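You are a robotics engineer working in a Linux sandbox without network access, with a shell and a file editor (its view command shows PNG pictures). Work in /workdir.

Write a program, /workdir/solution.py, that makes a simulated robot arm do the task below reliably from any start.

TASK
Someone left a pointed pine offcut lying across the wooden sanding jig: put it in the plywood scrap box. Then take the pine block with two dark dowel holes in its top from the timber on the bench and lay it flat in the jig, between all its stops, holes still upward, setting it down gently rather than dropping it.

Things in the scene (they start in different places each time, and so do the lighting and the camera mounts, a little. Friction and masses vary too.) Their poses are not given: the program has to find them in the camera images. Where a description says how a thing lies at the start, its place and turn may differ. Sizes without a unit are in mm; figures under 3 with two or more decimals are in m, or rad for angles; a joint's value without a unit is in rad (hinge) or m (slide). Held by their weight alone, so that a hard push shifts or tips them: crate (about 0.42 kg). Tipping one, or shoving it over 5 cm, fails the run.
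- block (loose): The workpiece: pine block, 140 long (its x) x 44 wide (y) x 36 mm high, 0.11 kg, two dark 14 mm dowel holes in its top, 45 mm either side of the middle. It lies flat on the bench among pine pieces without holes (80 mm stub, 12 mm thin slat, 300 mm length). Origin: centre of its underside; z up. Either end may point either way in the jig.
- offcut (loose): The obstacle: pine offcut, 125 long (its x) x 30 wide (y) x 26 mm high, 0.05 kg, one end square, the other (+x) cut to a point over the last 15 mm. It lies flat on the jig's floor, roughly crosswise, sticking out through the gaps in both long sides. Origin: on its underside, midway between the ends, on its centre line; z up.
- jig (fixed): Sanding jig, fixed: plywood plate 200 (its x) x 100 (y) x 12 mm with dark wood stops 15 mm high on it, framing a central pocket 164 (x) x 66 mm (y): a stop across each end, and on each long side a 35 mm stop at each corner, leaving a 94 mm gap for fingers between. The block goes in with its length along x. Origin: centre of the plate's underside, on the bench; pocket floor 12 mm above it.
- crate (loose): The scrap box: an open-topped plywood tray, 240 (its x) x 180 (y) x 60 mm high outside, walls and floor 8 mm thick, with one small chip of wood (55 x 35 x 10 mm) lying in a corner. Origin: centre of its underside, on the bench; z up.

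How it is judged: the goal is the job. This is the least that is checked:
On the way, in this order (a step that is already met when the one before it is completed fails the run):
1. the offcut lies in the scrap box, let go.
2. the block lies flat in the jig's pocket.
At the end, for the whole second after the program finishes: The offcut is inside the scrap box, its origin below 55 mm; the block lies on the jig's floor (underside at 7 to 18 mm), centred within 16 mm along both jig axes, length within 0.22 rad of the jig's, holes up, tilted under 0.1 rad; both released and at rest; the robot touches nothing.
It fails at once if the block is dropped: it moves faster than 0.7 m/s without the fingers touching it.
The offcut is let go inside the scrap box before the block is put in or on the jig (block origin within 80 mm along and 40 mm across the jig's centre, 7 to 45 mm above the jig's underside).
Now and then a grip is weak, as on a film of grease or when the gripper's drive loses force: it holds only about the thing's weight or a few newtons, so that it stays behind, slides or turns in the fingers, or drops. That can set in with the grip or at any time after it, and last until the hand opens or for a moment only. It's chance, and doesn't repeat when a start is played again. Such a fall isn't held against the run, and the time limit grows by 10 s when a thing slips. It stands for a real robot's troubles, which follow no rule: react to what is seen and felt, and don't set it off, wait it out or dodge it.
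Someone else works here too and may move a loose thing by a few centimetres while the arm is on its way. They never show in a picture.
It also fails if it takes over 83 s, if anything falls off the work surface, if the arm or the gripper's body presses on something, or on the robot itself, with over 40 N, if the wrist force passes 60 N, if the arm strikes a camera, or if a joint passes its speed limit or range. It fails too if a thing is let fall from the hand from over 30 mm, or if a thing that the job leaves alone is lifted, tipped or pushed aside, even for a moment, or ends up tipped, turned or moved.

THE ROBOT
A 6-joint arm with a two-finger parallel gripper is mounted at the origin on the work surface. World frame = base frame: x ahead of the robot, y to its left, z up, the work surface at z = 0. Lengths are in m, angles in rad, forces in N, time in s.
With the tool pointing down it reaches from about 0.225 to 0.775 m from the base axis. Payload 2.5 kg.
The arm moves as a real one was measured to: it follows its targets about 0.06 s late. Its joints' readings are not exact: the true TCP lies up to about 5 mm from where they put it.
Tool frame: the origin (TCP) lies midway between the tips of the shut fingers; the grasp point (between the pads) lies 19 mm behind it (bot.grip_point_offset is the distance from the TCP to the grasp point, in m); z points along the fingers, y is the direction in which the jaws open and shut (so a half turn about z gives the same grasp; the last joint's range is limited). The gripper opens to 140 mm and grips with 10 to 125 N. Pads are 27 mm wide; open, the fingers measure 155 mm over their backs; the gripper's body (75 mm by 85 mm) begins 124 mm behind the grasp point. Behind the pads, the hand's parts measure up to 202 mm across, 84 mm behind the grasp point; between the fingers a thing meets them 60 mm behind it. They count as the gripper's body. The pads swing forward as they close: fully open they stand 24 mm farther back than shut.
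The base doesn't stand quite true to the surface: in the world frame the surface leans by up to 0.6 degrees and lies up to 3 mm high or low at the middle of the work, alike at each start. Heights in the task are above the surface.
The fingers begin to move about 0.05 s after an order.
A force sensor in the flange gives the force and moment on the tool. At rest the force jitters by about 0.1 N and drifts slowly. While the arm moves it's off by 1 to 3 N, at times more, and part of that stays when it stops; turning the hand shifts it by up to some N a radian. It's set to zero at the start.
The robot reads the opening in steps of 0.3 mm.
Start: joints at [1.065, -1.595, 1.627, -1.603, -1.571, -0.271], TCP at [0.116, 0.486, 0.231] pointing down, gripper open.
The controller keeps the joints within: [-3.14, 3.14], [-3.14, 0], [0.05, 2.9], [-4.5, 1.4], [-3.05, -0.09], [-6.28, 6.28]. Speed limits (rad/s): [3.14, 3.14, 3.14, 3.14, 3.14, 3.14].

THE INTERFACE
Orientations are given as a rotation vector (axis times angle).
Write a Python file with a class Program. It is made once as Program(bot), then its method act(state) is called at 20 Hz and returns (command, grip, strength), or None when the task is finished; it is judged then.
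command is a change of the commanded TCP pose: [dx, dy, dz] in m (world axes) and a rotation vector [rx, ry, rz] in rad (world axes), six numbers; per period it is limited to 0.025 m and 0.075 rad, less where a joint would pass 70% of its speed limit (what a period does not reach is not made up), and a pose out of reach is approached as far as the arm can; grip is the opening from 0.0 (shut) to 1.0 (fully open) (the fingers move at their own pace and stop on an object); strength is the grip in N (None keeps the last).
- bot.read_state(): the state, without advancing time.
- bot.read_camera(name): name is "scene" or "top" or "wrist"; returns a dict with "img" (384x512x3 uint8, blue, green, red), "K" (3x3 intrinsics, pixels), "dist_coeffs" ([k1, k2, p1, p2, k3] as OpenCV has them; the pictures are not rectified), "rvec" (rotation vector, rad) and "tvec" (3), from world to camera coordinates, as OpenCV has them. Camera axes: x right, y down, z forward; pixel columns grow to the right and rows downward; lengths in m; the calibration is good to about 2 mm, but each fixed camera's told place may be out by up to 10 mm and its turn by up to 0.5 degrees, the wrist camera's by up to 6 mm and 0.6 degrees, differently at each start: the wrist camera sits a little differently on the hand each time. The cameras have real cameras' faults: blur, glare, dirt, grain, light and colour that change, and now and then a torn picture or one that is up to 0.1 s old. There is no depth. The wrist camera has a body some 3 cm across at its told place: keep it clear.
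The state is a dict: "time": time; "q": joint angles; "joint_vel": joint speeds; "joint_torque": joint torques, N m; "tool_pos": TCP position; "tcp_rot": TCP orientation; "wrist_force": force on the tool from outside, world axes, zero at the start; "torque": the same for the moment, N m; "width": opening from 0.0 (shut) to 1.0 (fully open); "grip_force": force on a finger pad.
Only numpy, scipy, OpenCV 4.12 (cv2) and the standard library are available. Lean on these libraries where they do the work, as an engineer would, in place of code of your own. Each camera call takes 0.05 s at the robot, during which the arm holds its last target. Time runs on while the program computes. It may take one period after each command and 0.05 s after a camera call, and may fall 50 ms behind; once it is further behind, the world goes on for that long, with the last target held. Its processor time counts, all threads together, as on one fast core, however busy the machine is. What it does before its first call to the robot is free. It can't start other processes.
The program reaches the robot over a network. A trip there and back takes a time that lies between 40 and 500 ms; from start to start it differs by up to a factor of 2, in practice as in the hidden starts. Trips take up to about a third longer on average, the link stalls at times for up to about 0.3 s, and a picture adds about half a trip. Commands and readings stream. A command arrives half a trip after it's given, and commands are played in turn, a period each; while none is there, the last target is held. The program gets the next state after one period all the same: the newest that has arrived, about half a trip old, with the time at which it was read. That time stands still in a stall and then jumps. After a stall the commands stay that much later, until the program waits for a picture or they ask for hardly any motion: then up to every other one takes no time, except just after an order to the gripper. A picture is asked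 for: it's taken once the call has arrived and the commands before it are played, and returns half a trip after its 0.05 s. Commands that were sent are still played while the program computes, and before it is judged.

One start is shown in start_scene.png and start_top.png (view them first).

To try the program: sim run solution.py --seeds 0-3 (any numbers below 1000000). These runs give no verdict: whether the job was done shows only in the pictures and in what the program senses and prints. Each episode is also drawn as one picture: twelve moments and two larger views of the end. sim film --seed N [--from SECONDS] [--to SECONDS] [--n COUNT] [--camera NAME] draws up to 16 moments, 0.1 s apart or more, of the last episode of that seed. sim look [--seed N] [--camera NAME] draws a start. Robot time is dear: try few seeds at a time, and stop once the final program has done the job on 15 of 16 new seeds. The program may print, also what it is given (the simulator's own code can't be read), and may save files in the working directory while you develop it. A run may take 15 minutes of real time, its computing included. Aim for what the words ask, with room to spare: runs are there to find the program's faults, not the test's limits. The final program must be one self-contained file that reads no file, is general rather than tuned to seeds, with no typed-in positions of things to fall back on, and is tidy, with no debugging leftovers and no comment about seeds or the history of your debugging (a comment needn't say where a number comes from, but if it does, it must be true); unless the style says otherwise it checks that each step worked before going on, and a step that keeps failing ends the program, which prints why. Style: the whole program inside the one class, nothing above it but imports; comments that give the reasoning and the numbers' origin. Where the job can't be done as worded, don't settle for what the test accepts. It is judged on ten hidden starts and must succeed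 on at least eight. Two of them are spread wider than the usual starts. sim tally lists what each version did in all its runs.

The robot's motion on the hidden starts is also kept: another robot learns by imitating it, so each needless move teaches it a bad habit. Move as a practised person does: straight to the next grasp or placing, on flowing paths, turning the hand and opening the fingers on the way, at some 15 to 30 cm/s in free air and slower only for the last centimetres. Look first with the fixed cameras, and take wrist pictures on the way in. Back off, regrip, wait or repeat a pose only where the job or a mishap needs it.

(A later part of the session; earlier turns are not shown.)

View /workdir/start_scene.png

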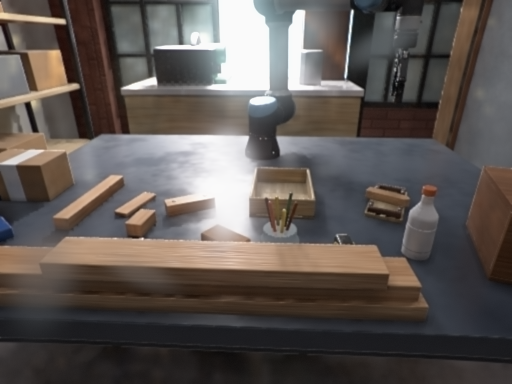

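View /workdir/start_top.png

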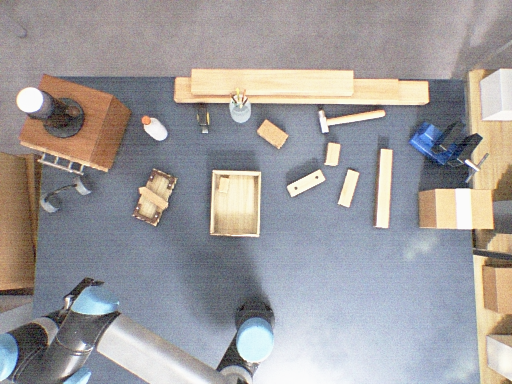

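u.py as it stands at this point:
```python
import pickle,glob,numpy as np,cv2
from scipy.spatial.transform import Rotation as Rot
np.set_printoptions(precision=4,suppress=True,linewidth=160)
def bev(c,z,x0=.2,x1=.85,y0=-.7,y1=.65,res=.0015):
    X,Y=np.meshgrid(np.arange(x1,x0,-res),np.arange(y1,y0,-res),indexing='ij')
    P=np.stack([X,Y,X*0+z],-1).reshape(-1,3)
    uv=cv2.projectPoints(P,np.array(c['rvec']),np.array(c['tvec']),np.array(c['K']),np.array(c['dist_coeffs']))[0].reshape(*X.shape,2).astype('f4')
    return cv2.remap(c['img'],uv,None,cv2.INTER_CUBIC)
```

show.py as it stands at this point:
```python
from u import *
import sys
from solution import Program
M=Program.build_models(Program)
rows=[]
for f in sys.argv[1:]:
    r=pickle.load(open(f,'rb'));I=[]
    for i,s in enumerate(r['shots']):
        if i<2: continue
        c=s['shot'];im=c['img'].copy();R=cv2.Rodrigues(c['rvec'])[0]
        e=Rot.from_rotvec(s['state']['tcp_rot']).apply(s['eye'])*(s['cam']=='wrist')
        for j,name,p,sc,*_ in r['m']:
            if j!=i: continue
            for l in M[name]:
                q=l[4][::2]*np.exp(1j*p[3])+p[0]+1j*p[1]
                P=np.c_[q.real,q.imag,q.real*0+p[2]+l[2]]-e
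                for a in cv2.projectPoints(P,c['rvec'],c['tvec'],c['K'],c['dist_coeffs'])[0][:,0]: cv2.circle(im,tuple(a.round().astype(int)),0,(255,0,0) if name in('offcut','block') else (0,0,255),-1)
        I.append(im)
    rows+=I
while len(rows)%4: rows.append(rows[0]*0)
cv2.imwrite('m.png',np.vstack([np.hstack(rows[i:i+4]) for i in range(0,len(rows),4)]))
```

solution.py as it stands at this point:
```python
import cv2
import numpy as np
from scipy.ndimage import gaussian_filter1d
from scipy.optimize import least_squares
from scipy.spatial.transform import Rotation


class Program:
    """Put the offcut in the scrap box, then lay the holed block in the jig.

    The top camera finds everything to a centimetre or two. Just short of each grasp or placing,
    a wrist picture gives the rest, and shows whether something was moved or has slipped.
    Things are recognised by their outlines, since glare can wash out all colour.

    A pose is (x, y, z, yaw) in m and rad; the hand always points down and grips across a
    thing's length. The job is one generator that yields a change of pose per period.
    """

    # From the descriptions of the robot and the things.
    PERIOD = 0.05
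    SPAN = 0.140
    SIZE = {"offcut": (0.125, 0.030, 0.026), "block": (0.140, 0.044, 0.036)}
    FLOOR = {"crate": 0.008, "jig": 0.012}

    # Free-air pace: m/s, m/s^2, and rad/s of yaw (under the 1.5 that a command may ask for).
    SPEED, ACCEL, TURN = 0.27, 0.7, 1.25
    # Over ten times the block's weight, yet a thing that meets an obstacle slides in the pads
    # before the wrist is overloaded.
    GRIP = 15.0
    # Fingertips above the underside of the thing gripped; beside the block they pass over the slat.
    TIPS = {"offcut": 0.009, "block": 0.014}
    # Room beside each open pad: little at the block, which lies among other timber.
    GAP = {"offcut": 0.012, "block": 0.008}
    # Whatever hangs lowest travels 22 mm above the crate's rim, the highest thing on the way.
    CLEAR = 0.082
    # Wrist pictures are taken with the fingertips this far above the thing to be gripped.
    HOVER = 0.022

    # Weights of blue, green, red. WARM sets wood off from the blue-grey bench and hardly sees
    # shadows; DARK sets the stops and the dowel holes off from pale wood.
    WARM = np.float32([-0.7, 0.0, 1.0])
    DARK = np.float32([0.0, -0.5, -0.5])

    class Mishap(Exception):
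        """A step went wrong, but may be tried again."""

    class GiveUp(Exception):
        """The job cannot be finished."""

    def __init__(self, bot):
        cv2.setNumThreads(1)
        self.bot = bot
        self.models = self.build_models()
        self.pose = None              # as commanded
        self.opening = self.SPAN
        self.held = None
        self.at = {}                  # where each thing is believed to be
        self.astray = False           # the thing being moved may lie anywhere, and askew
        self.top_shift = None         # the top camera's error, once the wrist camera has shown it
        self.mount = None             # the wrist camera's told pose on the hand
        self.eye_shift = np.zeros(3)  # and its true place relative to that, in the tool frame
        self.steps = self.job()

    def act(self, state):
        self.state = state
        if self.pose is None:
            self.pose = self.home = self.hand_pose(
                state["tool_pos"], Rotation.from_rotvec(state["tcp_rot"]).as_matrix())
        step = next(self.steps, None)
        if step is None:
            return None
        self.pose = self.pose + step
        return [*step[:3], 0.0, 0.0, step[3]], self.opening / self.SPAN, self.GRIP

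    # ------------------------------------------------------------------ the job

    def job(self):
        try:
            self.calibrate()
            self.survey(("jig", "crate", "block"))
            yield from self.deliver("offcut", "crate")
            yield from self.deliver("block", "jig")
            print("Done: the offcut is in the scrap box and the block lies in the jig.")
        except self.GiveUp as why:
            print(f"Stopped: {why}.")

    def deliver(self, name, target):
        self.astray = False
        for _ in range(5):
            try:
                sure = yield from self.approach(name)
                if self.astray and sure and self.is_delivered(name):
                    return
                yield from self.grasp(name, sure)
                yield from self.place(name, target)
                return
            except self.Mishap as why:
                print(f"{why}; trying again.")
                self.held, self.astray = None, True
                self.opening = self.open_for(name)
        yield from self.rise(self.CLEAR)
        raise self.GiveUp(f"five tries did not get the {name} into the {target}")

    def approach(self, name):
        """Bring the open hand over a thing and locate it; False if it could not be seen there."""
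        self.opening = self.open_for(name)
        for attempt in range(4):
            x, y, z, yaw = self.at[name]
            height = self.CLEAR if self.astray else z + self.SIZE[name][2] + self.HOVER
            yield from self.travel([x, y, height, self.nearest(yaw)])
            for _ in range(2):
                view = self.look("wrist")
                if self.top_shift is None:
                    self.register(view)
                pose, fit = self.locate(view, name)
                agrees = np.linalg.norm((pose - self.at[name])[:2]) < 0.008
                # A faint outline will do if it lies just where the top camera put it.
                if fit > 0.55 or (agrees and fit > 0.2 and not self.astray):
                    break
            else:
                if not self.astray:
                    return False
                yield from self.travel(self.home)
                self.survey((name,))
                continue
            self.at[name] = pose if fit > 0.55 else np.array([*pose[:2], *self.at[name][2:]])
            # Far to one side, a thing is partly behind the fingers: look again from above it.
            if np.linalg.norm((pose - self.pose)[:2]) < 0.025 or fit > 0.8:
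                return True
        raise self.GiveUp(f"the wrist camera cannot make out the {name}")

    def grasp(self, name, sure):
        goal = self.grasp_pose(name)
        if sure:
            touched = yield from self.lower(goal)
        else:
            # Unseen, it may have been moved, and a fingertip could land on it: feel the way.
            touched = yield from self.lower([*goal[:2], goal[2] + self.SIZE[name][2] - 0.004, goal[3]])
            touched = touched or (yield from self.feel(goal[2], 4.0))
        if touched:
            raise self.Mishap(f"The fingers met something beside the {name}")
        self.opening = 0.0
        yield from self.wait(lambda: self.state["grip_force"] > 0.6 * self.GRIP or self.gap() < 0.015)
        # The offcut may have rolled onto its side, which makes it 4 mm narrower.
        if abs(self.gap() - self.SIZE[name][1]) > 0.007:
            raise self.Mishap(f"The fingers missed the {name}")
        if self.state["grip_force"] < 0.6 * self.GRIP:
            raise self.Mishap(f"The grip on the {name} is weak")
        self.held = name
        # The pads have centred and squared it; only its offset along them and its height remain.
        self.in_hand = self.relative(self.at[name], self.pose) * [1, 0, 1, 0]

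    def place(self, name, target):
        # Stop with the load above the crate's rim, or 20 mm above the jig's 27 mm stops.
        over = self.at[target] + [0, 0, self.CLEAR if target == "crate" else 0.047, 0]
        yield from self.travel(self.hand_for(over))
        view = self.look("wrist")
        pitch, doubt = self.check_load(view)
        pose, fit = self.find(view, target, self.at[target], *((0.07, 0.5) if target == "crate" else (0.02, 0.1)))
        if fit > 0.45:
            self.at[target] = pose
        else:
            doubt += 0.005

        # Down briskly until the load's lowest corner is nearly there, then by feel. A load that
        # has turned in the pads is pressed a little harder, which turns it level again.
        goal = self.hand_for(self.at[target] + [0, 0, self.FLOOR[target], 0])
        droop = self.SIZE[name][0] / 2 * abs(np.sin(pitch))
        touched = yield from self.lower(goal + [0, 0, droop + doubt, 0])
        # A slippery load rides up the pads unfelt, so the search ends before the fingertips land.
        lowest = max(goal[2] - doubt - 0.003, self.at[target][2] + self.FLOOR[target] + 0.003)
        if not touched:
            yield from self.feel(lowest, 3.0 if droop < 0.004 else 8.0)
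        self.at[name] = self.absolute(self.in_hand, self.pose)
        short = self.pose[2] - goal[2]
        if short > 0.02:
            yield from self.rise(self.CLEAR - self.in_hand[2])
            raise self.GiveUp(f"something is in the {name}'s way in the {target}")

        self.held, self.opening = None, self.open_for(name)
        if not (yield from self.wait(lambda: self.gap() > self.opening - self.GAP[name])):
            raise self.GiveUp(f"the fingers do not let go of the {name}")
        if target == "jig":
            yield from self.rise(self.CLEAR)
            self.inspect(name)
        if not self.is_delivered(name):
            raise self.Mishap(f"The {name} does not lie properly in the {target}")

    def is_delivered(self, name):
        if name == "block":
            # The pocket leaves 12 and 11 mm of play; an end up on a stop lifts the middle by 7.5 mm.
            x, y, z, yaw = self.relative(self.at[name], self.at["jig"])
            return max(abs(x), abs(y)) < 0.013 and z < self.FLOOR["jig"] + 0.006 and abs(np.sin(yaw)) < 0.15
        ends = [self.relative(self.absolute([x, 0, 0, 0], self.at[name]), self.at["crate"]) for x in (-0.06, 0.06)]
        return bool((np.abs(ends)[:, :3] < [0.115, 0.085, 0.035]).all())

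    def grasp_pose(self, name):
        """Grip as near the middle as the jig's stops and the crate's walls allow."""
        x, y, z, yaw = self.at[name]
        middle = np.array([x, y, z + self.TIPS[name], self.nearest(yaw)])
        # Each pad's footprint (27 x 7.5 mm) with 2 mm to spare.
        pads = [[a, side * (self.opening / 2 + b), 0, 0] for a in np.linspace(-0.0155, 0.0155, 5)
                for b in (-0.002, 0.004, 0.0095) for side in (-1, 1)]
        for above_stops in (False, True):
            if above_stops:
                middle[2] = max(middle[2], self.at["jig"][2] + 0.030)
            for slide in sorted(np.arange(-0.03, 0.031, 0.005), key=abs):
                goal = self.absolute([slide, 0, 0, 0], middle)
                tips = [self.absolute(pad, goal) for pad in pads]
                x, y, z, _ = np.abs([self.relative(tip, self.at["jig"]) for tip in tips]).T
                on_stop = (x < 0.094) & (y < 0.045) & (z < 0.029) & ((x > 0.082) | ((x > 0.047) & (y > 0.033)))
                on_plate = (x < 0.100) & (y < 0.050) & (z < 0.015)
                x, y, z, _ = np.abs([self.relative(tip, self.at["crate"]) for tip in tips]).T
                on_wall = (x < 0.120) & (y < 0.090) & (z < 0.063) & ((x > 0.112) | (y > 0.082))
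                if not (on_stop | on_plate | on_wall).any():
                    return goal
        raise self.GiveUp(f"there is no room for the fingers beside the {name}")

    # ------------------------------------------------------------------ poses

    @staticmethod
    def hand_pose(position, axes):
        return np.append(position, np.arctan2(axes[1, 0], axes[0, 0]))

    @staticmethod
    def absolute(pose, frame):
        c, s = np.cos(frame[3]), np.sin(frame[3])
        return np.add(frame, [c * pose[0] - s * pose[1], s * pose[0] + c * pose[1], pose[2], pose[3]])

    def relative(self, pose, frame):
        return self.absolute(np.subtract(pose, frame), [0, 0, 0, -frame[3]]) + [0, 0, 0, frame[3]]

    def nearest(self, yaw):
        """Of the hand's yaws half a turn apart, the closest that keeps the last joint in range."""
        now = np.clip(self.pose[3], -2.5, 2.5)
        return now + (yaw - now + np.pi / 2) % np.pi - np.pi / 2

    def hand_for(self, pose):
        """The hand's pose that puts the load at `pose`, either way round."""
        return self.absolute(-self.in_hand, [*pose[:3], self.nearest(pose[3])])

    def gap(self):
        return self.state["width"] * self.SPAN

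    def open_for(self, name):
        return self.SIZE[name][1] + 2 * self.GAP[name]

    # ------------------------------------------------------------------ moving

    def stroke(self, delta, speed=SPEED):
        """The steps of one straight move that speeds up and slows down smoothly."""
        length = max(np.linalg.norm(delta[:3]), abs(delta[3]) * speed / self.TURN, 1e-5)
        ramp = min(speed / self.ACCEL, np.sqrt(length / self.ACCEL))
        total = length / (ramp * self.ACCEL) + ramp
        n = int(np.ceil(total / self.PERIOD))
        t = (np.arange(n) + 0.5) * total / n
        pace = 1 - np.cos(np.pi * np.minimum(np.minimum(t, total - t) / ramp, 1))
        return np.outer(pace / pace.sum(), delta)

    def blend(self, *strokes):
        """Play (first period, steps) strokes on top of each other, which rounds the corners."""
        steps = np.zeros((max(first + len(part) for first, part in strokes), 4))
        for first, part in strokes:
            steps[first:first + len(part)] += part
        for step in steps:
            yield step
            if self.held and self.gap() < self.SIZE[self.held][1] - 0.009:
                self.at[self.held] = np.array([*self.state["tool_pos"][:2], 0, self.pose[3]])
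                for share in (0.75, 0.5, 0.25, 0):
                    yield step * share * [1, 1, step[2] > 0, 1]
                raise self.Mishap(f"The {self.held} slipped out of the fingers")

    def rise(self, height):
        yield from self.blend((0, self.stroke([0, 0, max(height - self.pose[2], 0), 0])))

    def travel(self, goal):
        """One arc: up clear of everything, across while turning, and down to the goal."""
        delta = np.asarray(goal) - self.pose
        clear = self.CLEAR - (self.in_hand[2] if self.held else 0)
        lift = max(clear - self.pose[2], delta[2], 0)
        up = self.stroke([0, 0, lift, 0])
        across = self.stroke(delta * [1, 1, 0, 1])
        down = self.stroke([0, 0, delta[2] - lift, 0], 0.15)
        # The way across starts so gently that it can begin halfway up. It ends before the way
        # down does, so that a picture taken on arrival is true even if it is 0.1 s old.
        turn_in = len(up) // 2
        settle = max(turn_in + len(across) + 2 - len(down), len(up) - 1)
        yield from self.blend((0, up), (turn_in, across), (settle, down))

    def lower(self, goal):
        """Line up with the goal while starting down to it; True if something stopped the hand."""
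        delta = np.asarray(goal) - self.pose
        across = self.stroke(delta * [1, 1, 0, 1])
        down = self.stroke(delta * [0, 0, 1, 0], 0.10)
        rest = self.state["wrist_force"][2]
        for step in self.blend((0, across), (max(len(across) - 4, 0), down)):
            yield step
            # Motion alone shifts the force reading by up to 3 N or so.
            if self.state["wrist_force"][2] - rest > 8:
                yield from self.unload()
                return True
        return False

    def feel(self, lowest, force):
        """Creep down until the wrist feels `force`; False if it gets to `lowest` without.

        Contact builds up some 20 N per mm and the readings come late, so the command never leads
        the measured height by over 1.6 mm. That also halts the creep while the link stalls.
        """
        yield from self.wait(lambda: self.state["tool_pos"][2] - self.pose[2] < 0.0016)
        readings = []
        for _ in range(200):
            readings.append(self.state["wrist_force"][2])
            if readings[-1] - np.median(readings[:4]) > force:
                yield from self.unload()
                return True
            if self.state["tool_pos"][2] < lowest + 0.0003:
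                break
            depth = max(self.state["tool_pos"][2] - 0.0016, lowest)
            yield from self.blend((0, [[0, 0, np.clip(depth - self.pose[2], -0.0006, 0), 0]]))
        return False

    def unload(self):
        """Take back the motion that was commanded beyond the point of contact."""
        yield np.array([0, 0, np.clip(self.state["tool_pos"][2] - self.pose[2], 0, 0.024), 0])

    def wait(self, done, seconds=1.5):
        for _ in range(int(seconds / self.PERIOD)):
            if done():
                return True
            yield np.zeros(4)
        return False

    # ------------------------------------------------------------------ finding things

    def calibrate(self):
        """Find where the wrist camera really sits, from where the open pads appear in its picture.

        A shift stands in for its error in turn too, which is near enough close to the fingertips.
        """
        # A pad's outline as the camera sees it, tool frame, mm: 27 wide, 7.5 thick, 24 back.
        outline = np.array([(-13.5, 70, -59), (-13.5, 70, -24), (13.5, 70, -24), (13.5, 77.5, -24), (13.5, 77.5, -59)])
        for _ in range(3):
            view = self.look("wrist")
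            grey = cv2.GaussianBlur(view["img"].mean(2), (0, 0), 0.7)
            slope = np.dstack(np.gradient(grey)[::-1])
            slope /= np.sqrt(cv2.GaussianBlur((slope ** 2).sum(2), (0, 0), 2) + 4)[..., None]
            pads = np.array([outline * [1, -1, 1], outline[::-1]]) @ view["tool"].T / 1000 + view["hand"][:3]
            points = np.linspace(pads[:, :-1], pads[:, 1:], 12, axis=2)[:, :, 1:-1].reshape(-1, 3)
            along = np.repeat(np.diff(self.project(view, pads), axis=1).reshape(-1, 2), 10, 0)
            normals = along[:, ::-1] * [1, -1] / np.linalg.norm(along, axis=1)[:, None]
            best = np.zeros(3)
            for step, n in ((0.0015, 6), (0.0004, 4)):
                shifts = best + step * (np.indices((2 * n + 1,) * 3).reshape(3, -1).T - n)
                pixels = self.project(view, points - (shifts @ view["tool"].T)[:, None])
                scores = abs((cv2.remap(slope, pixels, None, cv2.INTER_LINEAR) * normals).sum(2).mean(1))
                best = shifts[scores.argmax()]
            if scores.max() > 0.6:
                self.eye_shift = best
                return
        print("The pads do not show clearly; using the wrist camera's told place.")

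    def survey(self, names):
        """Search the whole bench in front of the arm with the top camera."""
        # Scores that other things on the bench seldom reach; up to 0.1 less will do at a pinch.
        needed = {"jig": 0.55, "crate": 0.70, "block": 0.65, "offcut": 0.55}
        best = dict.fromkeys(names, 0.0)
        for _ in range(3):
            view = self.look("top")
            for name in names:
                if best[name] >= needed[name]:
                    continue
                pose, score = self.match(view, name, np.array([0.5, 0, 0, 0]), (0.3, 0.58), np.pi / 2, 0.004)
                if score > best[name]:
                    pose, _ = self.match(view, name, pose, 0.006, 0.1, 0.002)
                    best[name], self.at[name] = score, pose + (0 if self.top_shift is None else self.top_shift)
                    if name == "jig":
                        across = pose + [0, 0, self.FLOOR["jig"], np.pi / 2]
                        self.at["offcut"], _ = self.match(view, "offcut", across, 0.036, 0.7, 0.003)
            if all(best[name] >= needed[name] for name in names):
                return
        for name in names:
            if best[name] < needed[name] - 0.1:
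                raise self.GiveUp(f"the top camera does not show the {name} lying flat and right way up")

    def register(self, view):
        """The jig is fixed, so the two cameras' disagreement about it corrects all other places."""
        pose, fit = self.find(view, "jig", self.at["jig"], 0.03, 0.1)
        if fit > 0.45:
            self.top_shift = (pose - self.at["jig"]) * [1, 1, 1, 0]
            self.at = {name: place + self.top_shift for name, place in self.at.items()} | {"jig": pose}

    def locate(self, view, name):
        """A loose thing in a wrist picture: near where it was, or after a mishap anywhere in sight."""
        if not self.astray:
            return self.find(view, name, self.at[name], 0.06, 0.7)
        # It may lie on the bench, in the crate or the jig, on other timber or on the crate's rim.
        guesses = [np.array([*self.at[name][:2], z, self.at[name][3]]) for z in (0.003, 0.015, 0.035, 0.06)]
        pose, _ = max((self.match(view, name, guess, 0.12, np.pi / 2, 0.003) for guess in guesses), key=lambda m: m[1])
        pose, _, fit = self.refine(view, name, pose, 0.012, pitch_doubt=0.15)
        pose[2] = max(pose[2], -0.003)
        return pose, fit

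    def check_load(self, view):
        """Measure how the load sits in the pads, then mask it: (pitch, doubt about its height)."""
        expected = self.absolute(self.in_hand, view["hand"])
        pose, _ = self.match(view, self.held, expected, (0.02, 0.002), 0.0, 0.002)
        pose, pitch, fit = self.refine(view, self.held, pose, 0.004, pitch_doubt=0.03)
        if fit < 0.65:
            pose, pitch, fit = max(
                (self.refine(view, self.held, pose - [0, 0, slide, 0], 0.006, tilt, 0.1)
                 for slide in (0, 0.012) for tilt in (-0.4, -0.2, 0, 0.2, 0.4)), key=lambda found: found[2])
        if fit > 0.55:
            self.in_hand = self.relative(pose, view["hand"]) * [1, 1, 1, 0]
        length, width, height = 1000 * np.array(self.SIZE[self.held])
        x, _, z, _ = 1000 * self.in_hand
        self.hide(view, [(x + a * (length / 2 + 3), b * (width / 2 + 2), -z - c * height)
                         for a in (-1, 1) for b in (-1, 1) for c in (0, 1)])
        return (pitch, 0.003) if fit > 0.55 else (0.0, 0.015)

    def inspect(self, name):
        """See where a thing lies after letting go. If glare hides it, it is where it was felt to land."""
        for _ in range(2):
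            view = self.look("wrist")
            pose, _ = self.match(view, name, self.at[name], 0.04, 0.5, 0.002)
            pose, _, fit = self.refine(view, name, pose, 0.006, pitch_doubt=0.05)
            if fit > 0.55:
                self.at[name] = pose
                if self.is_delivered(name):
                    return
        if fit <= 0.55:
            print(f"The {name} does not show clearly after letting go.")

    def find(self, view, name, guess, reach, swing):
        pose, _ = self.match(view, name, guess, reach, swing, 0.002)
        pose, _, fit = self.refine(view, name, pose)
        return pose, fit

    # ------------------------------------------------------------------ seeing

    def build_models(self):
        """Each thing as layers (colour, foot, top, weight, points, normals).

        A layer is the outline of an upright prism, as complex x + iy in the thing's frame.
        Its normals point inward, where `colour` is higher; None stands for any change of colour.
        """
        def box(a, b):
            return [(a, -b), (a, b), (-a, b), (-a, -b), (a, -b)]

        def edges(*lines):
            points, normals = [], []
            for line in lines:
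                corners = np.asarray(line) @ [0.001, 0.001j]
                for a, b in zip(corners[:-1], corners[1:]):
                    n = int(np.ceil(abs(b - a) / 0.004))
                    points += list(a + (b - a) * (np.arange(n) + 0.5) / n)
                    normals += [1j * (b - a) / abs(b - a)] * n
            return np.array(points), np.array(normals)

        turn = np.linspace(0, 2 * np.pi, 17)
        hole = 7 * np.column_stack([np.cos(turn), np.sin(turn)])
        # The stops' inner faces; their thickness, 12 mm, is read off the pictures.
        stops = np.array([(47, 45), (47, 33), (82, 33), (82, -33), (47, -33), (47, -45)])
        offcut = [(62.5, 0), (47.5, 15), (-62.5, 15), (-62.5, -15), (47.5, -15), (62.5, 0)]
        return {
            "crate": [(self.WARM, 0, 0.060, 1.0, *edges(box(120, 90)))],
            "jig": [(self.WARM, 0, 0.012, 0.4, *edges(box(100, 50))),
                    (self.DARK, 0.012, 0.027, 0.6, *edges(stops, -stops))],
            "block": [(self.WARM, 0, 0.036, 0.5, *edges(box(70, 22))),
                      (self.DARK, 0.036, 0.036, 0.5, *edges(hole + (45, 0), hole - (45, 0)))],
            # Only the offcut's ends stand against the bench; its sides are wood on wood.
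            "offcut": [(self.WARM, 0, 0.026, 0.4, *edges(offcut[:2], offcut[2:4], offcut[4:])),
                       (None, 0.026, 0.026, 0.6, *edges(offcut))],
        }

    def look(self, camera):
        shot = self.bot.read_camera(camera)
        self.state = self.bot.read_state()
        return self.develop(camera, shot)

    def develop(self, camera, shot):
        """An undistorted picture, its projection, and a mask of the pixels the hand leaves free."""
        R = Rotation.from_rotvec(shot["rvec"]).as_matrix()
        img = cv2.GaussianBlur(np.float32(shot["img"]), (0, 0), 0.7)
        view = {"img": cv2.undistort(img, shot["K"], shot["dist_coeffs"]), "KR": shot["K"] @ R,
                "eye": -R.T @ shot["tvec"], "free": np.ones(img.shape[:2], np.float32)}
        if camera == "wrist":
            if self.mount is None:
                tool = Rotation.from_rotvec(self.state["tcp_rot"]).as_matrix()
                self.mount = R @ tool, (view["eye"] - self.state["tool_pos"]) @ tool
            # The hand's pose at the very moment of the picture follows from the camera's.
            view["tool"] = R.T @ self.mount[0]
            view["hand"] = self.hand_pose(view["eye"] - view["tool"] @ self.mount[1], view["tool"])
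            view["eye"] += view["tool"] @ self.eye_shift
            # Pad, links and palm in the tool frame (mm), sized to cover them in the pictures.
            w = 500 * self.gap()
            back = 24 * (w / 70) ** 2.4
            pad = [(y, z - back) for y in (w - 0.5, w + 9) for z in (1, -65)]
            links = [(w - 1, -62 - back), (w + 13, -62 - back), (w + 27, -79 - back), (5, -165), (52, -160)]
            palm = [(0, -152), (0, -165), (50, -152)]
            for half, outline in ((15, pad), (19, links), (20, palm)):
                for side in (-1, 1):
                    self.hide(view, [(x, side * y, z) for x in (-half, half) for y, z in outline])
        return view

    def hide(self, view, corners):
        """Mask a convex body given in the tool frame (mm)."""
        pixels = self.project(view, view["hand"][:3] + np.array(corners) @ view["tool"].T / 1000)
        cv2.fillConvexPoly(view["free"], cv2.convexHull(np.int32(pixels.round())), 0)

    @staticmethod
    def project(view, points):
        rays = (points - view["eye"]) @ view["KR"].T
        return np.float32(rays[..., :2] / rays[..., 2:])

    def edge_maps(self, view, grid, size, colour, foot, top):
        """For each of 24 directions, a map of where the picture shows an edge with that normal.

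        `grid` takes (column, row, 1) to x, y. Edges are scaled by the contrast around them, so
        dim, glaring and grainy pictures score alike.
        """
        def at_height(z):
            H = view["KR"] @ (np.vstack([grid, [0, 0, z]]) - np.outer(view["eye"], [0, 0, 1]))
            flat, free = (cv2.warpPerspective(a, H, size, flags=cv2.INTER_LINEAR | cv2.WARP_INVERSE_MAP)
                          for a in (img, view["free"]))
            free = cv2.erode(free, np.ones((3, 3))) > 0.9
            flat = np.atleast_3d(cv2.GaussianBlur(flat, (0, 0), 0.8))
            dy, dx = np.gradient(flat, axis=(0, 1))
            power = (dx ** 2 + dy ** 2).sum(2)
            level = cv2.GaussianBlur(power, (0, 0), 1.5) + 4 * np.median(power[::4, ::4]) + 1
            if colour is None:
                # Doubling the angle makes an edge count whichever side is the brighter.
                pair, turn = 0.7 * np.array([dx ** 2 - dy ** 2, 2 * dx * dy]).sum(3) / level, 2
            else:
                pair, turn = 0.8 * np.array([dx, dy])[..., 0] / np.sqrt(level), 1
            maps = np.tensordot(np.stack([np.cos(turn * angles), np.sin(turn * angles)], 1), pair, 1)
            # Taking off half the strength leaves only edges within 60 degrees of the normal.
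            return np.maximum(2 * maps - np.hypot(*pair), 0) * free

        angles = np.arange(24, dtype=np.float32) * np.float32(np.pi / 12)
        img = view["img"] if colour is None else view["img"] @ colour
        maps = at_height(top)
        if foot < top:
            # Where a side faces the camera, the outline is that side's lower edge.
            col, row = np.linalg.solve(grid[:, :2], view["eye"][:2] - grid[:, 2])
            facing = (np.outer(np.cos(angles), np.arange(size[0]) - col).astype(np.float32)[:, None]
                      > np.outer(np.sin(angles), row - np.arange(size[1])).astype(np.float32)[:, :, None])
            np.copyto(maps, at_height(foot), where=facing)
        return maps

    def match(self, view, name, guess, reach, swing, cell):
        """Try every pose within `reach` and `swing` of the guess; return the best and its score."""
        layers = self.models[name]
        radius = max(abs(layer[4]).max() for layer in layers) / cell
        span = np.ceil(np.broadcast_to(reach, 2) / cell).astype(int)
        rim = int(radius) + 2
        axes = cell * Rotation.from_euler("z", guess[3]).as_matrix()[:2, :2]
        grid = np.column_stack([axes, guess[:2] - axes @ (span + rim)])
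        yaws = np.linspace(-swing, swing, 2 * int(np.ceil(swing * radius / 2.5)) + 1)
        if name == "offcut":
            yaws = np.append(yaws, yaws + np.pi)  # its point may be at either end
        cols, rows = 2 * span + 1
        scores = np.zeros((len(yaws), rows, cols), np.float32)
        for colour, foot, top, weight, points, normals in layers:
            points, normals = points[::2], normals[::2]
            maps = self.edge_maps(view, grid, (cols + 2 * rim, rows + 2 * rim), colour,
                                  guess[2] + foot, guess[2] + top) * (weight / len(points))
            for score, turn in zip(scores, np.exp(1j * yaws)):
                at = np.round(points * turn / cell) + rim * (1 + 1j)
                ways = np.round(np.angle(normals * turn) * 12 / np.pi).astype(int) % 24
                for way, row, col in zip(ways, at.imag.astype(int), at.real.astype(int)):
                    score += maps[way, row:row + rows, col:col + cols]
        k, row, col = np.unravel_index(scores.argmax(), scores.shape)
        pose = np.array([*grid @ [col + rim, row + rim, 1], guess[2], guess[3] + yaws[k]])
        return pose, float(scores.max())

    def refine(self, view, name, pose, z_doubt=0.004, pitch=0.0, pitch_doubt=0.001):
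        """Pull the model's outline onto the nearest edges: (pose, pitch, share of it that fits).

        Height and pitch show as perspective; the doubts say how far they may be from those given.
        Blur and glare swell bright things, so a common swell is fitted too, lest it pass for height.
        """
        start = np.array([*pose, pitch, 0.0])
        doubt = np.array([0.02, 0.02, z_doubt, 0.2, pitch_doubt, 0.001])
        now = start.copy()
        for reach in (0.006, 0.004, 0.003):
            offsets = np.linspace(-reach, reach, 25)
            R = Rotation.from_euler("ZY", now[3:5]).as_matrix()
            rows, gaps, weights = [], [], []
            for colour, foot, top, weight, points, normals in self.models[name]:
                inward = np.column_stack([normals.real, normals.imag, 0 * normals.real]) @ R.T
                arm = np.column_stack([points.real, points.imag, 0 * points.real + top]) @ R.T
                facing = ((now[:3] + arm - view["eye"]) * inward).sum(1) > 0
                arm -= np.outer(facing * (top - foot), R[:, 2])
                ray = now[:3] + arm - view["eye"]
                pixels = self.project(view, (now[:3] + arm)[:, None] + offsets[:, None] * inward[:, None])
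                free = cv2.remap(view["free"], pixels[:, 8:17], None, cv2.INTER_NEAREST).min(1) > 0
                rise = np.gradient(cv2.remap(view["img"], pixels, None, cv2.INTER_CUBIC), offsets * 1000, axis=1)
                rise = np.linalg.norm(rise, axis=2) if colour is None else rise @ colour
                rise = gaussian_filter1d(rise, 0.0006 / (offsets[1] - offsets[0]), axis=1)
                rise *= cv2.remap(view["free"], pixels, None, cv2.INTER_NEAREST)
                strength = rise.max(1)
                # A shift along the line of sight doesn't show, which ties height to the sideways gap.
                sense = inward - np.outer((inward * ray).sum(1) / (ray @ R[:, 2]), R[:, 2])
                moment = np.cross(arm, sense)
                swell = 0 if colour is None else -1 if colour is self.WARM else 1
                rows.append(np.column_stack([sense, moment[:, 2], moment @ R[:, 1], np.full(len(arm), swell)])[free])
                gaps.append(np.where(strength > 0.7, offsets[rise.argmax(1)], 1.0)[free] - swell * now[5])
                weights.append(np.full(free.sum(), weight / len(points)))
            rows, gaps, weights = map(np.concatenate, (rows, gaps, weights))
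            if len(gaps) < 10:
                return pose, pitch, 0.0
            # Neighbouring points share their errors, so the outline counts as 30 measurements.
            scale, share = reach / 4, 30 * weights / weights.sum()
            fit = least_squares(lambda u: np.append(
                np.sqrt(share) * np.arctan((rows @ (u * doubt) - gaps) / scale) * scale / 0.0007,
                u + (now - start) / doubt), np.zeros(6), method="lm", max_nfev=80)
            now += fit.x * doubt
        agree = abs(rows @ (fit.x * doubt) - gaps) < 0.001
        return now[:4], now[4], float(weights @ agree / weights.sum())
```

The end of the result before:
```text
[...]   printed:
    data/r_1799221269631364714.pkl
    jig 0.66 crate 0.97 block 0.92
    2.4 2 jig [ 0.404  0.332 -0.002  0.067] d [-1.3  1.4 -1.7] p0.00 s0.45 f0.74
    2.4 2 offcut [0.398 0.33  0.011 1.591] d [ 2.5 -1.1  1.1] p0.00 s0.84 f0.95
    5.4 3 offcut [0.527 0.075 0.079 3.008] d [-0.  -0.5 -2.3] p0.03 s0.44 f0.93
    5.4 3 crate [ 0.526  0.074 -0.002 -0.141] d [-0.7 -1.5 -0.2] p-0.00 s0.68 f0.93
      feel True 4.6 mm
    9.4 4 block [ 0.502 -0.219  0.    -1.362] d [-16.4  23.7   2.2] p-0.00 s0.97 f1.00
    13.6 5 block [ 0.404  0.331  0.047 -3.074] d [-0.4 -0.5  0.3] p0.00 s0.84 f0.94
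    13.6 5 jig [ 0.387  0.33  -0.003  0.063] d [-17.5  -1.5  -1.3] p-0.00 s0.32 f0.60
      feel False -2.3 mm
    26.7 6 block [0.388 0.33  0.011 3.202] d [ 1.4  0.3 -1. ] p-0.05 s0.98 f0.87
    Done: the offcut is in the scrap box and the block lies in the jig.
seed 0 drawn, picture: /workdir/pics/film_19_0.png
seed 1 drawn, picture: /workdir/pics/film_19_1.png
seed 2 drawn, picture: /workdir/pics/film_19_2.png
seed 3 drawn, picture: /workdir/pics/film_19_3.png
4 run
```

```bash
cd /workdir; cat > show.py <<'E'
from u import *
import sys
from solution import Program
M=Program.build_models(Program)
rows=[]
for a in sys.argv[1:]:
    f,ids=a.split(':');r=pickle.load(open(glob.glob('data/r_*'+f+'.pkl')[0],'rb'))
    for i in map(int,ids.split(',')):
        s=r['shots'][i];c=s['shot'];im=cv2.resize(c['img'],None,fx=1.25,fy=1.25,interpolation=cv2.INTER_CUBIC)
        e=Rot.from_rotvec(s['state']['tcp_rot']).apply(s['eye'])*(s['cam']=='wrist')
        best={}
        for m in r['m']:
            if m[0]==i and (m[1] not in best or m[3]>best[m[1]][3]): best[m[1]]=m
        for j,name,p,sc,_,pi in best.values():
            for l in M[name]:
                P=Rot.from_euler('ZY',[p[3],pi]).apply(np.c_[l[4].real,l[4].imag,l[4].real*0+l[2]])+p[:3]-e
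                for a in cv2.projectPoints(P,c['rvec'],c['tvec'],c['K'],c['dist_coeffs'])[0][:,0]: cv2.circle(im,tuple(((a+.5)*1.25-.5).round().astype(int)),1,(255,0,0) if name in('offcut','block') else (0,0,255),-1)
        rows.append(im)
while len(rows)%3: rows.append(rows[0]*0)
cv2.imwrite('m.png',np.vstack([np.hstack(rows[i:i+3]) for i in range(0,len(rows),3)]))
E
python3 show.py 63128:2,3,6 60323:2,5,6 64714:2,5,6
```

View /workdir/m.png

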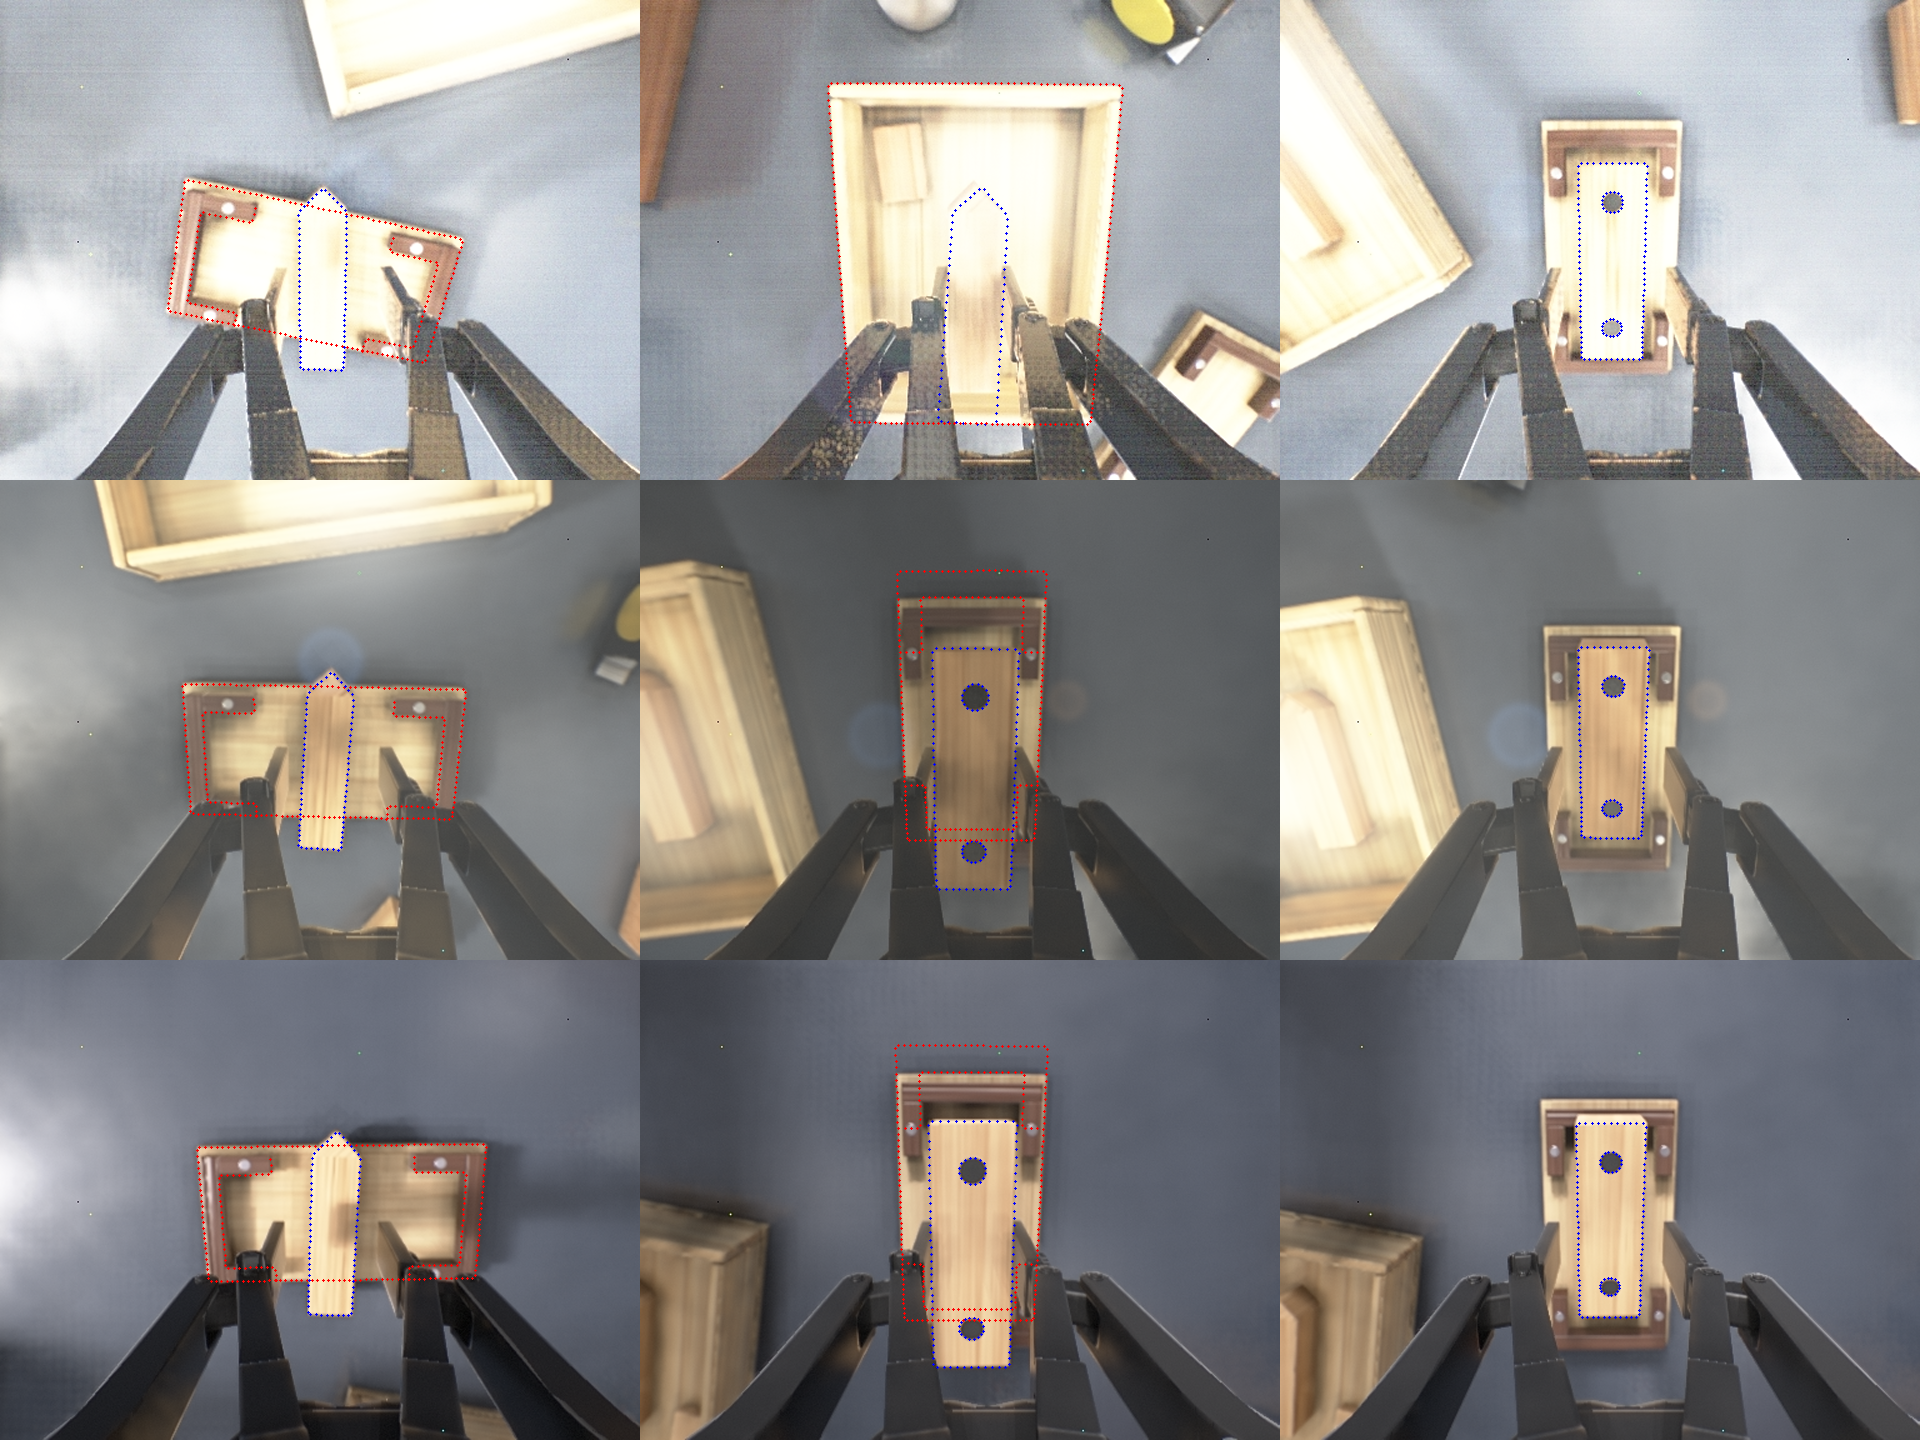

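```bash
cd /workdir; cat > t5.py <<'E'
from u import *
from solution import Program
import re
src=open('solution.py').read()
old='''            "jig": [(self.WARM, 0, 0.012, 0.4, *edges(box(100, 50))),
                    (self.DARK, 0.012, 0.027, 0.6, *edges(stops, -stops))],'''
U='[(47,45),(47,33),(82,33),(82,-33),(47,-33),(47,-45),(94,-45),(94,45),(47,45)]'
V={'old':old,
'outer':f'"jig": [(self.WARM,0,.012,.4,*edges(box(100,50))),(self.DARK,.012,.027,.6,*edges(np.array({U}),-np.array({U})))],',
'outer.5':f'"jig": [(self.WARM,0,.012,.5,*edges(box(100,50))),(self.DARK,.012,.027,.5,*edges(np.array({U}),-np.array({U})))],',
'screw':f'"jig": [(self.WARM,0,.012,.4,*edges(box(100,50))),(self.DARK,.012,.027,.45,*edges(np.array({U}),-np.array({U}))),(self.DARK,.028,.028,.15,*edges(*[hole[::-2]*.5+(a,b) for a in(-64.5,64.5) for b in(-39,39)]))],'}
for k,t in V.items():
  ns={};exec(src.replace(old,'            '+t.strip()),ns);print('==',k)
  L=''
  for f in sorted(glob.glob('data/p_*')):
    p=ns['Program'](None);d=pickle.load(open(f,'rb'));v=p.develop('top',d['top0'])
    q,b=p.match(v,'jig',np.array([.5,0,0,0]),(.3,.58),np.pi/2,.004)
    p.project;c=p.project(v,q[:3]);cv2.circle(v['free'],tuple(c.astype(int)),22,0,-1)
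    L+='%.2f/%.2f '%(b,p.match(v,'jig',np.array([.5,0,0,0]),(.3,.58),np.pi/2,.004)[1])
  print(L)
  for f in sorted(glob.glob('data/r_17992212*')):
    p=ns['Program'](None);r=pickle.load(open(f,'rb'));L=''
    for i,s in enumerate(r['shots'][:10]):
      p.state=s['state'];p.eye_shift=s['eye'];v=p.develop(s['cam'],s['shot'])
      if i==2: j,fit=p.find(v,'jig',s['at']['jig'],.03,.1);L+=f'{j} {fit:.2f}'
      if i in(5,6,9):
        b=[m for m in r['m'] if m[0]==i and m[1]=='block'][0][2];x,y,z,_=1000*p.relative(b,v['hand'])
        p.hide(v,[(x+a*73,-y+bb*24,-z-c*36) for a in(-1,1) for bb in(-1,1) for c in(0,1)])
        q,fit=p.find(v,'jig',j,.025,.1);L+=f' | {((q-j)*1e3).round(1)} {fit:.2f}'
    print(L)
E
OMP_NUM_THREADS=1 python3 t5.py
```

```text
== old
0.72/0.43 0.66/0.44 0.70/0.42 0.73/0.44 0.77/0.41 0.73/0.42 0.55/0.40 0.75/0.43 0.69/0.41 0.68/0.40 0.75/0.39 0.69/0.36 
[ 0.4114  0.0969 -0.0019 -0.3848] 0.83 | [ 0.8  0.7  2.2 -4.6] 0.79 | [ 0.5  0.8  3.  -9.8] 0.65
[0.3635 0.415  0.0003 0.3588] 0.68 | [-0.6 -2.4 -0.6  1.7] 0.76 | [ 0.3 -3.4  2.3  1.3] 0.62
[ 0.4713  0.1145 -0.0013 -0.3368] 0.72 | [17.1 -5.1 -1.4  3.9] 0.58 | [-0.   0.6 -1.7  2.3] 0.62 | [16.6 -4.7 -1.4  4.1] 0.59
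[ 0.4045  0.3316 -0.0017  0.0673] 0.74 | [-17.5  -1.5  -1.2  -4.9] 0.60 | [ 0.5 -0.4  1.2 -1.9] 0.67
== outer
0.59/0.37 0.56/0.35 0.55/0.31 0.55/0.38 0.61/0.35 0.58/0.37 0.51/0.37 0.57/0.35 0.54/0.37 0.56/0.33 0.57/0.37 0.55/0.32 
[ 0.4116  0.0971 -0.0012 -0.3842] 0.63 | [ 0.6  0.7  1.2 -1.8] 0.89 | [ 0.8  0.7  0.1 -3.9] 0.69
[ 0.3636  0.4149 -0.0005  0.3595] 0.68 | [-1.  -2.4  0.8  0.6] 0.87 | [-0.4 -3.5  5.  -2.3] 0.61
[ 0.4709  0.113  -0.004  -0.3365] 0.74 | [0.5 2.4 2.3 5. ] 0.83 | [0.4 2.2 0.9 2.6] 0.74 | [0.2 2.7 2.1 4.1] 0.90
[ 0.4047  0.3315 -0.0024  0.0649] 0.72 | [ 0.6 -0.2 -0.6 -2.3] 0.81 | [ 0.7 -0.3  0.6 -0.5] 0.74
== outer.5
0.63/0.36 0.60/0.36 0.58/0.34 0.58/0.36 0.66/0.35 0.63/0.37 0.55/0.38 0.60/0.35 0.59/0.37 0.58/0.32 0.61/0.35 0.60/0.33 
[ 0.4116  0.0972 -0.0007 -0.385 ] 0.63 | [ 0.6  0.5  0.7 -0.8] 0.90 | [ 0.6  0.8  2.6 -5.8] 0.76
[ 0.3635  0.4149 -0.0003  0.3592] 0.70 | [-0.9 -2.4  0.7  0.8] 0.89 | [-0.3 -3.4  4.9 -2.2] 0.63
[ 0.471   0.1131 -0.0039 -0.3366] 0.75 | [0.5 2.3 2.2 5. ] 0.86 | [0.4 2.1 0.9 2.7] 0.75 | [0.2 2.6 2.1 3.8] 0.91
[ 0.4044  0.3315 -0.0016  0.0649] 0.71 | [ 0.9 -0.3 -1.5 -2.4] 0.84 | [ 0.9 -0.4 -0.3 -0.5] 0.75
== screw
0.57/0.32 0.53/0.33 0.51/0.30 0.50/0.33 0.58/0.32 0.55/0.34 0.49/0.34 0.54/0.32 0.52/0.34 0.50/0.29 0.55/0.32 0.53/0.29 
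[ 0.4113  0.0967 -0.0026 -0.385 ] 0.70 | [ 0.9  1.1  2.3 -1.1] 0.92 | [ 1.   1.1  1.7 -2. ] 0.71
[ 0.3636  0.415  -0.0003  0.3597] 0.72 | [-0.9 -2.5  0.6 -0.3] 0.90 | [-0.8 -2.8  0.6 -0. ] 0.69
[ 0.471   0.1133 -0.0039 -0.3365] 0.71 | [0.4 2.2 2.3 4.6] 0.87 | [0.3 2.  1.1 2.6] 0.78 | [0.1 2.5 1.9 3.4] 0.93
[ 0.4045  0.3316 -0.0021  0.0651] 0.78 | [ 0.7 -0.3 -0.9 -2.9] 0.85 | [ 0.8 -0.4 -0.2 -0.4] 0.76
```

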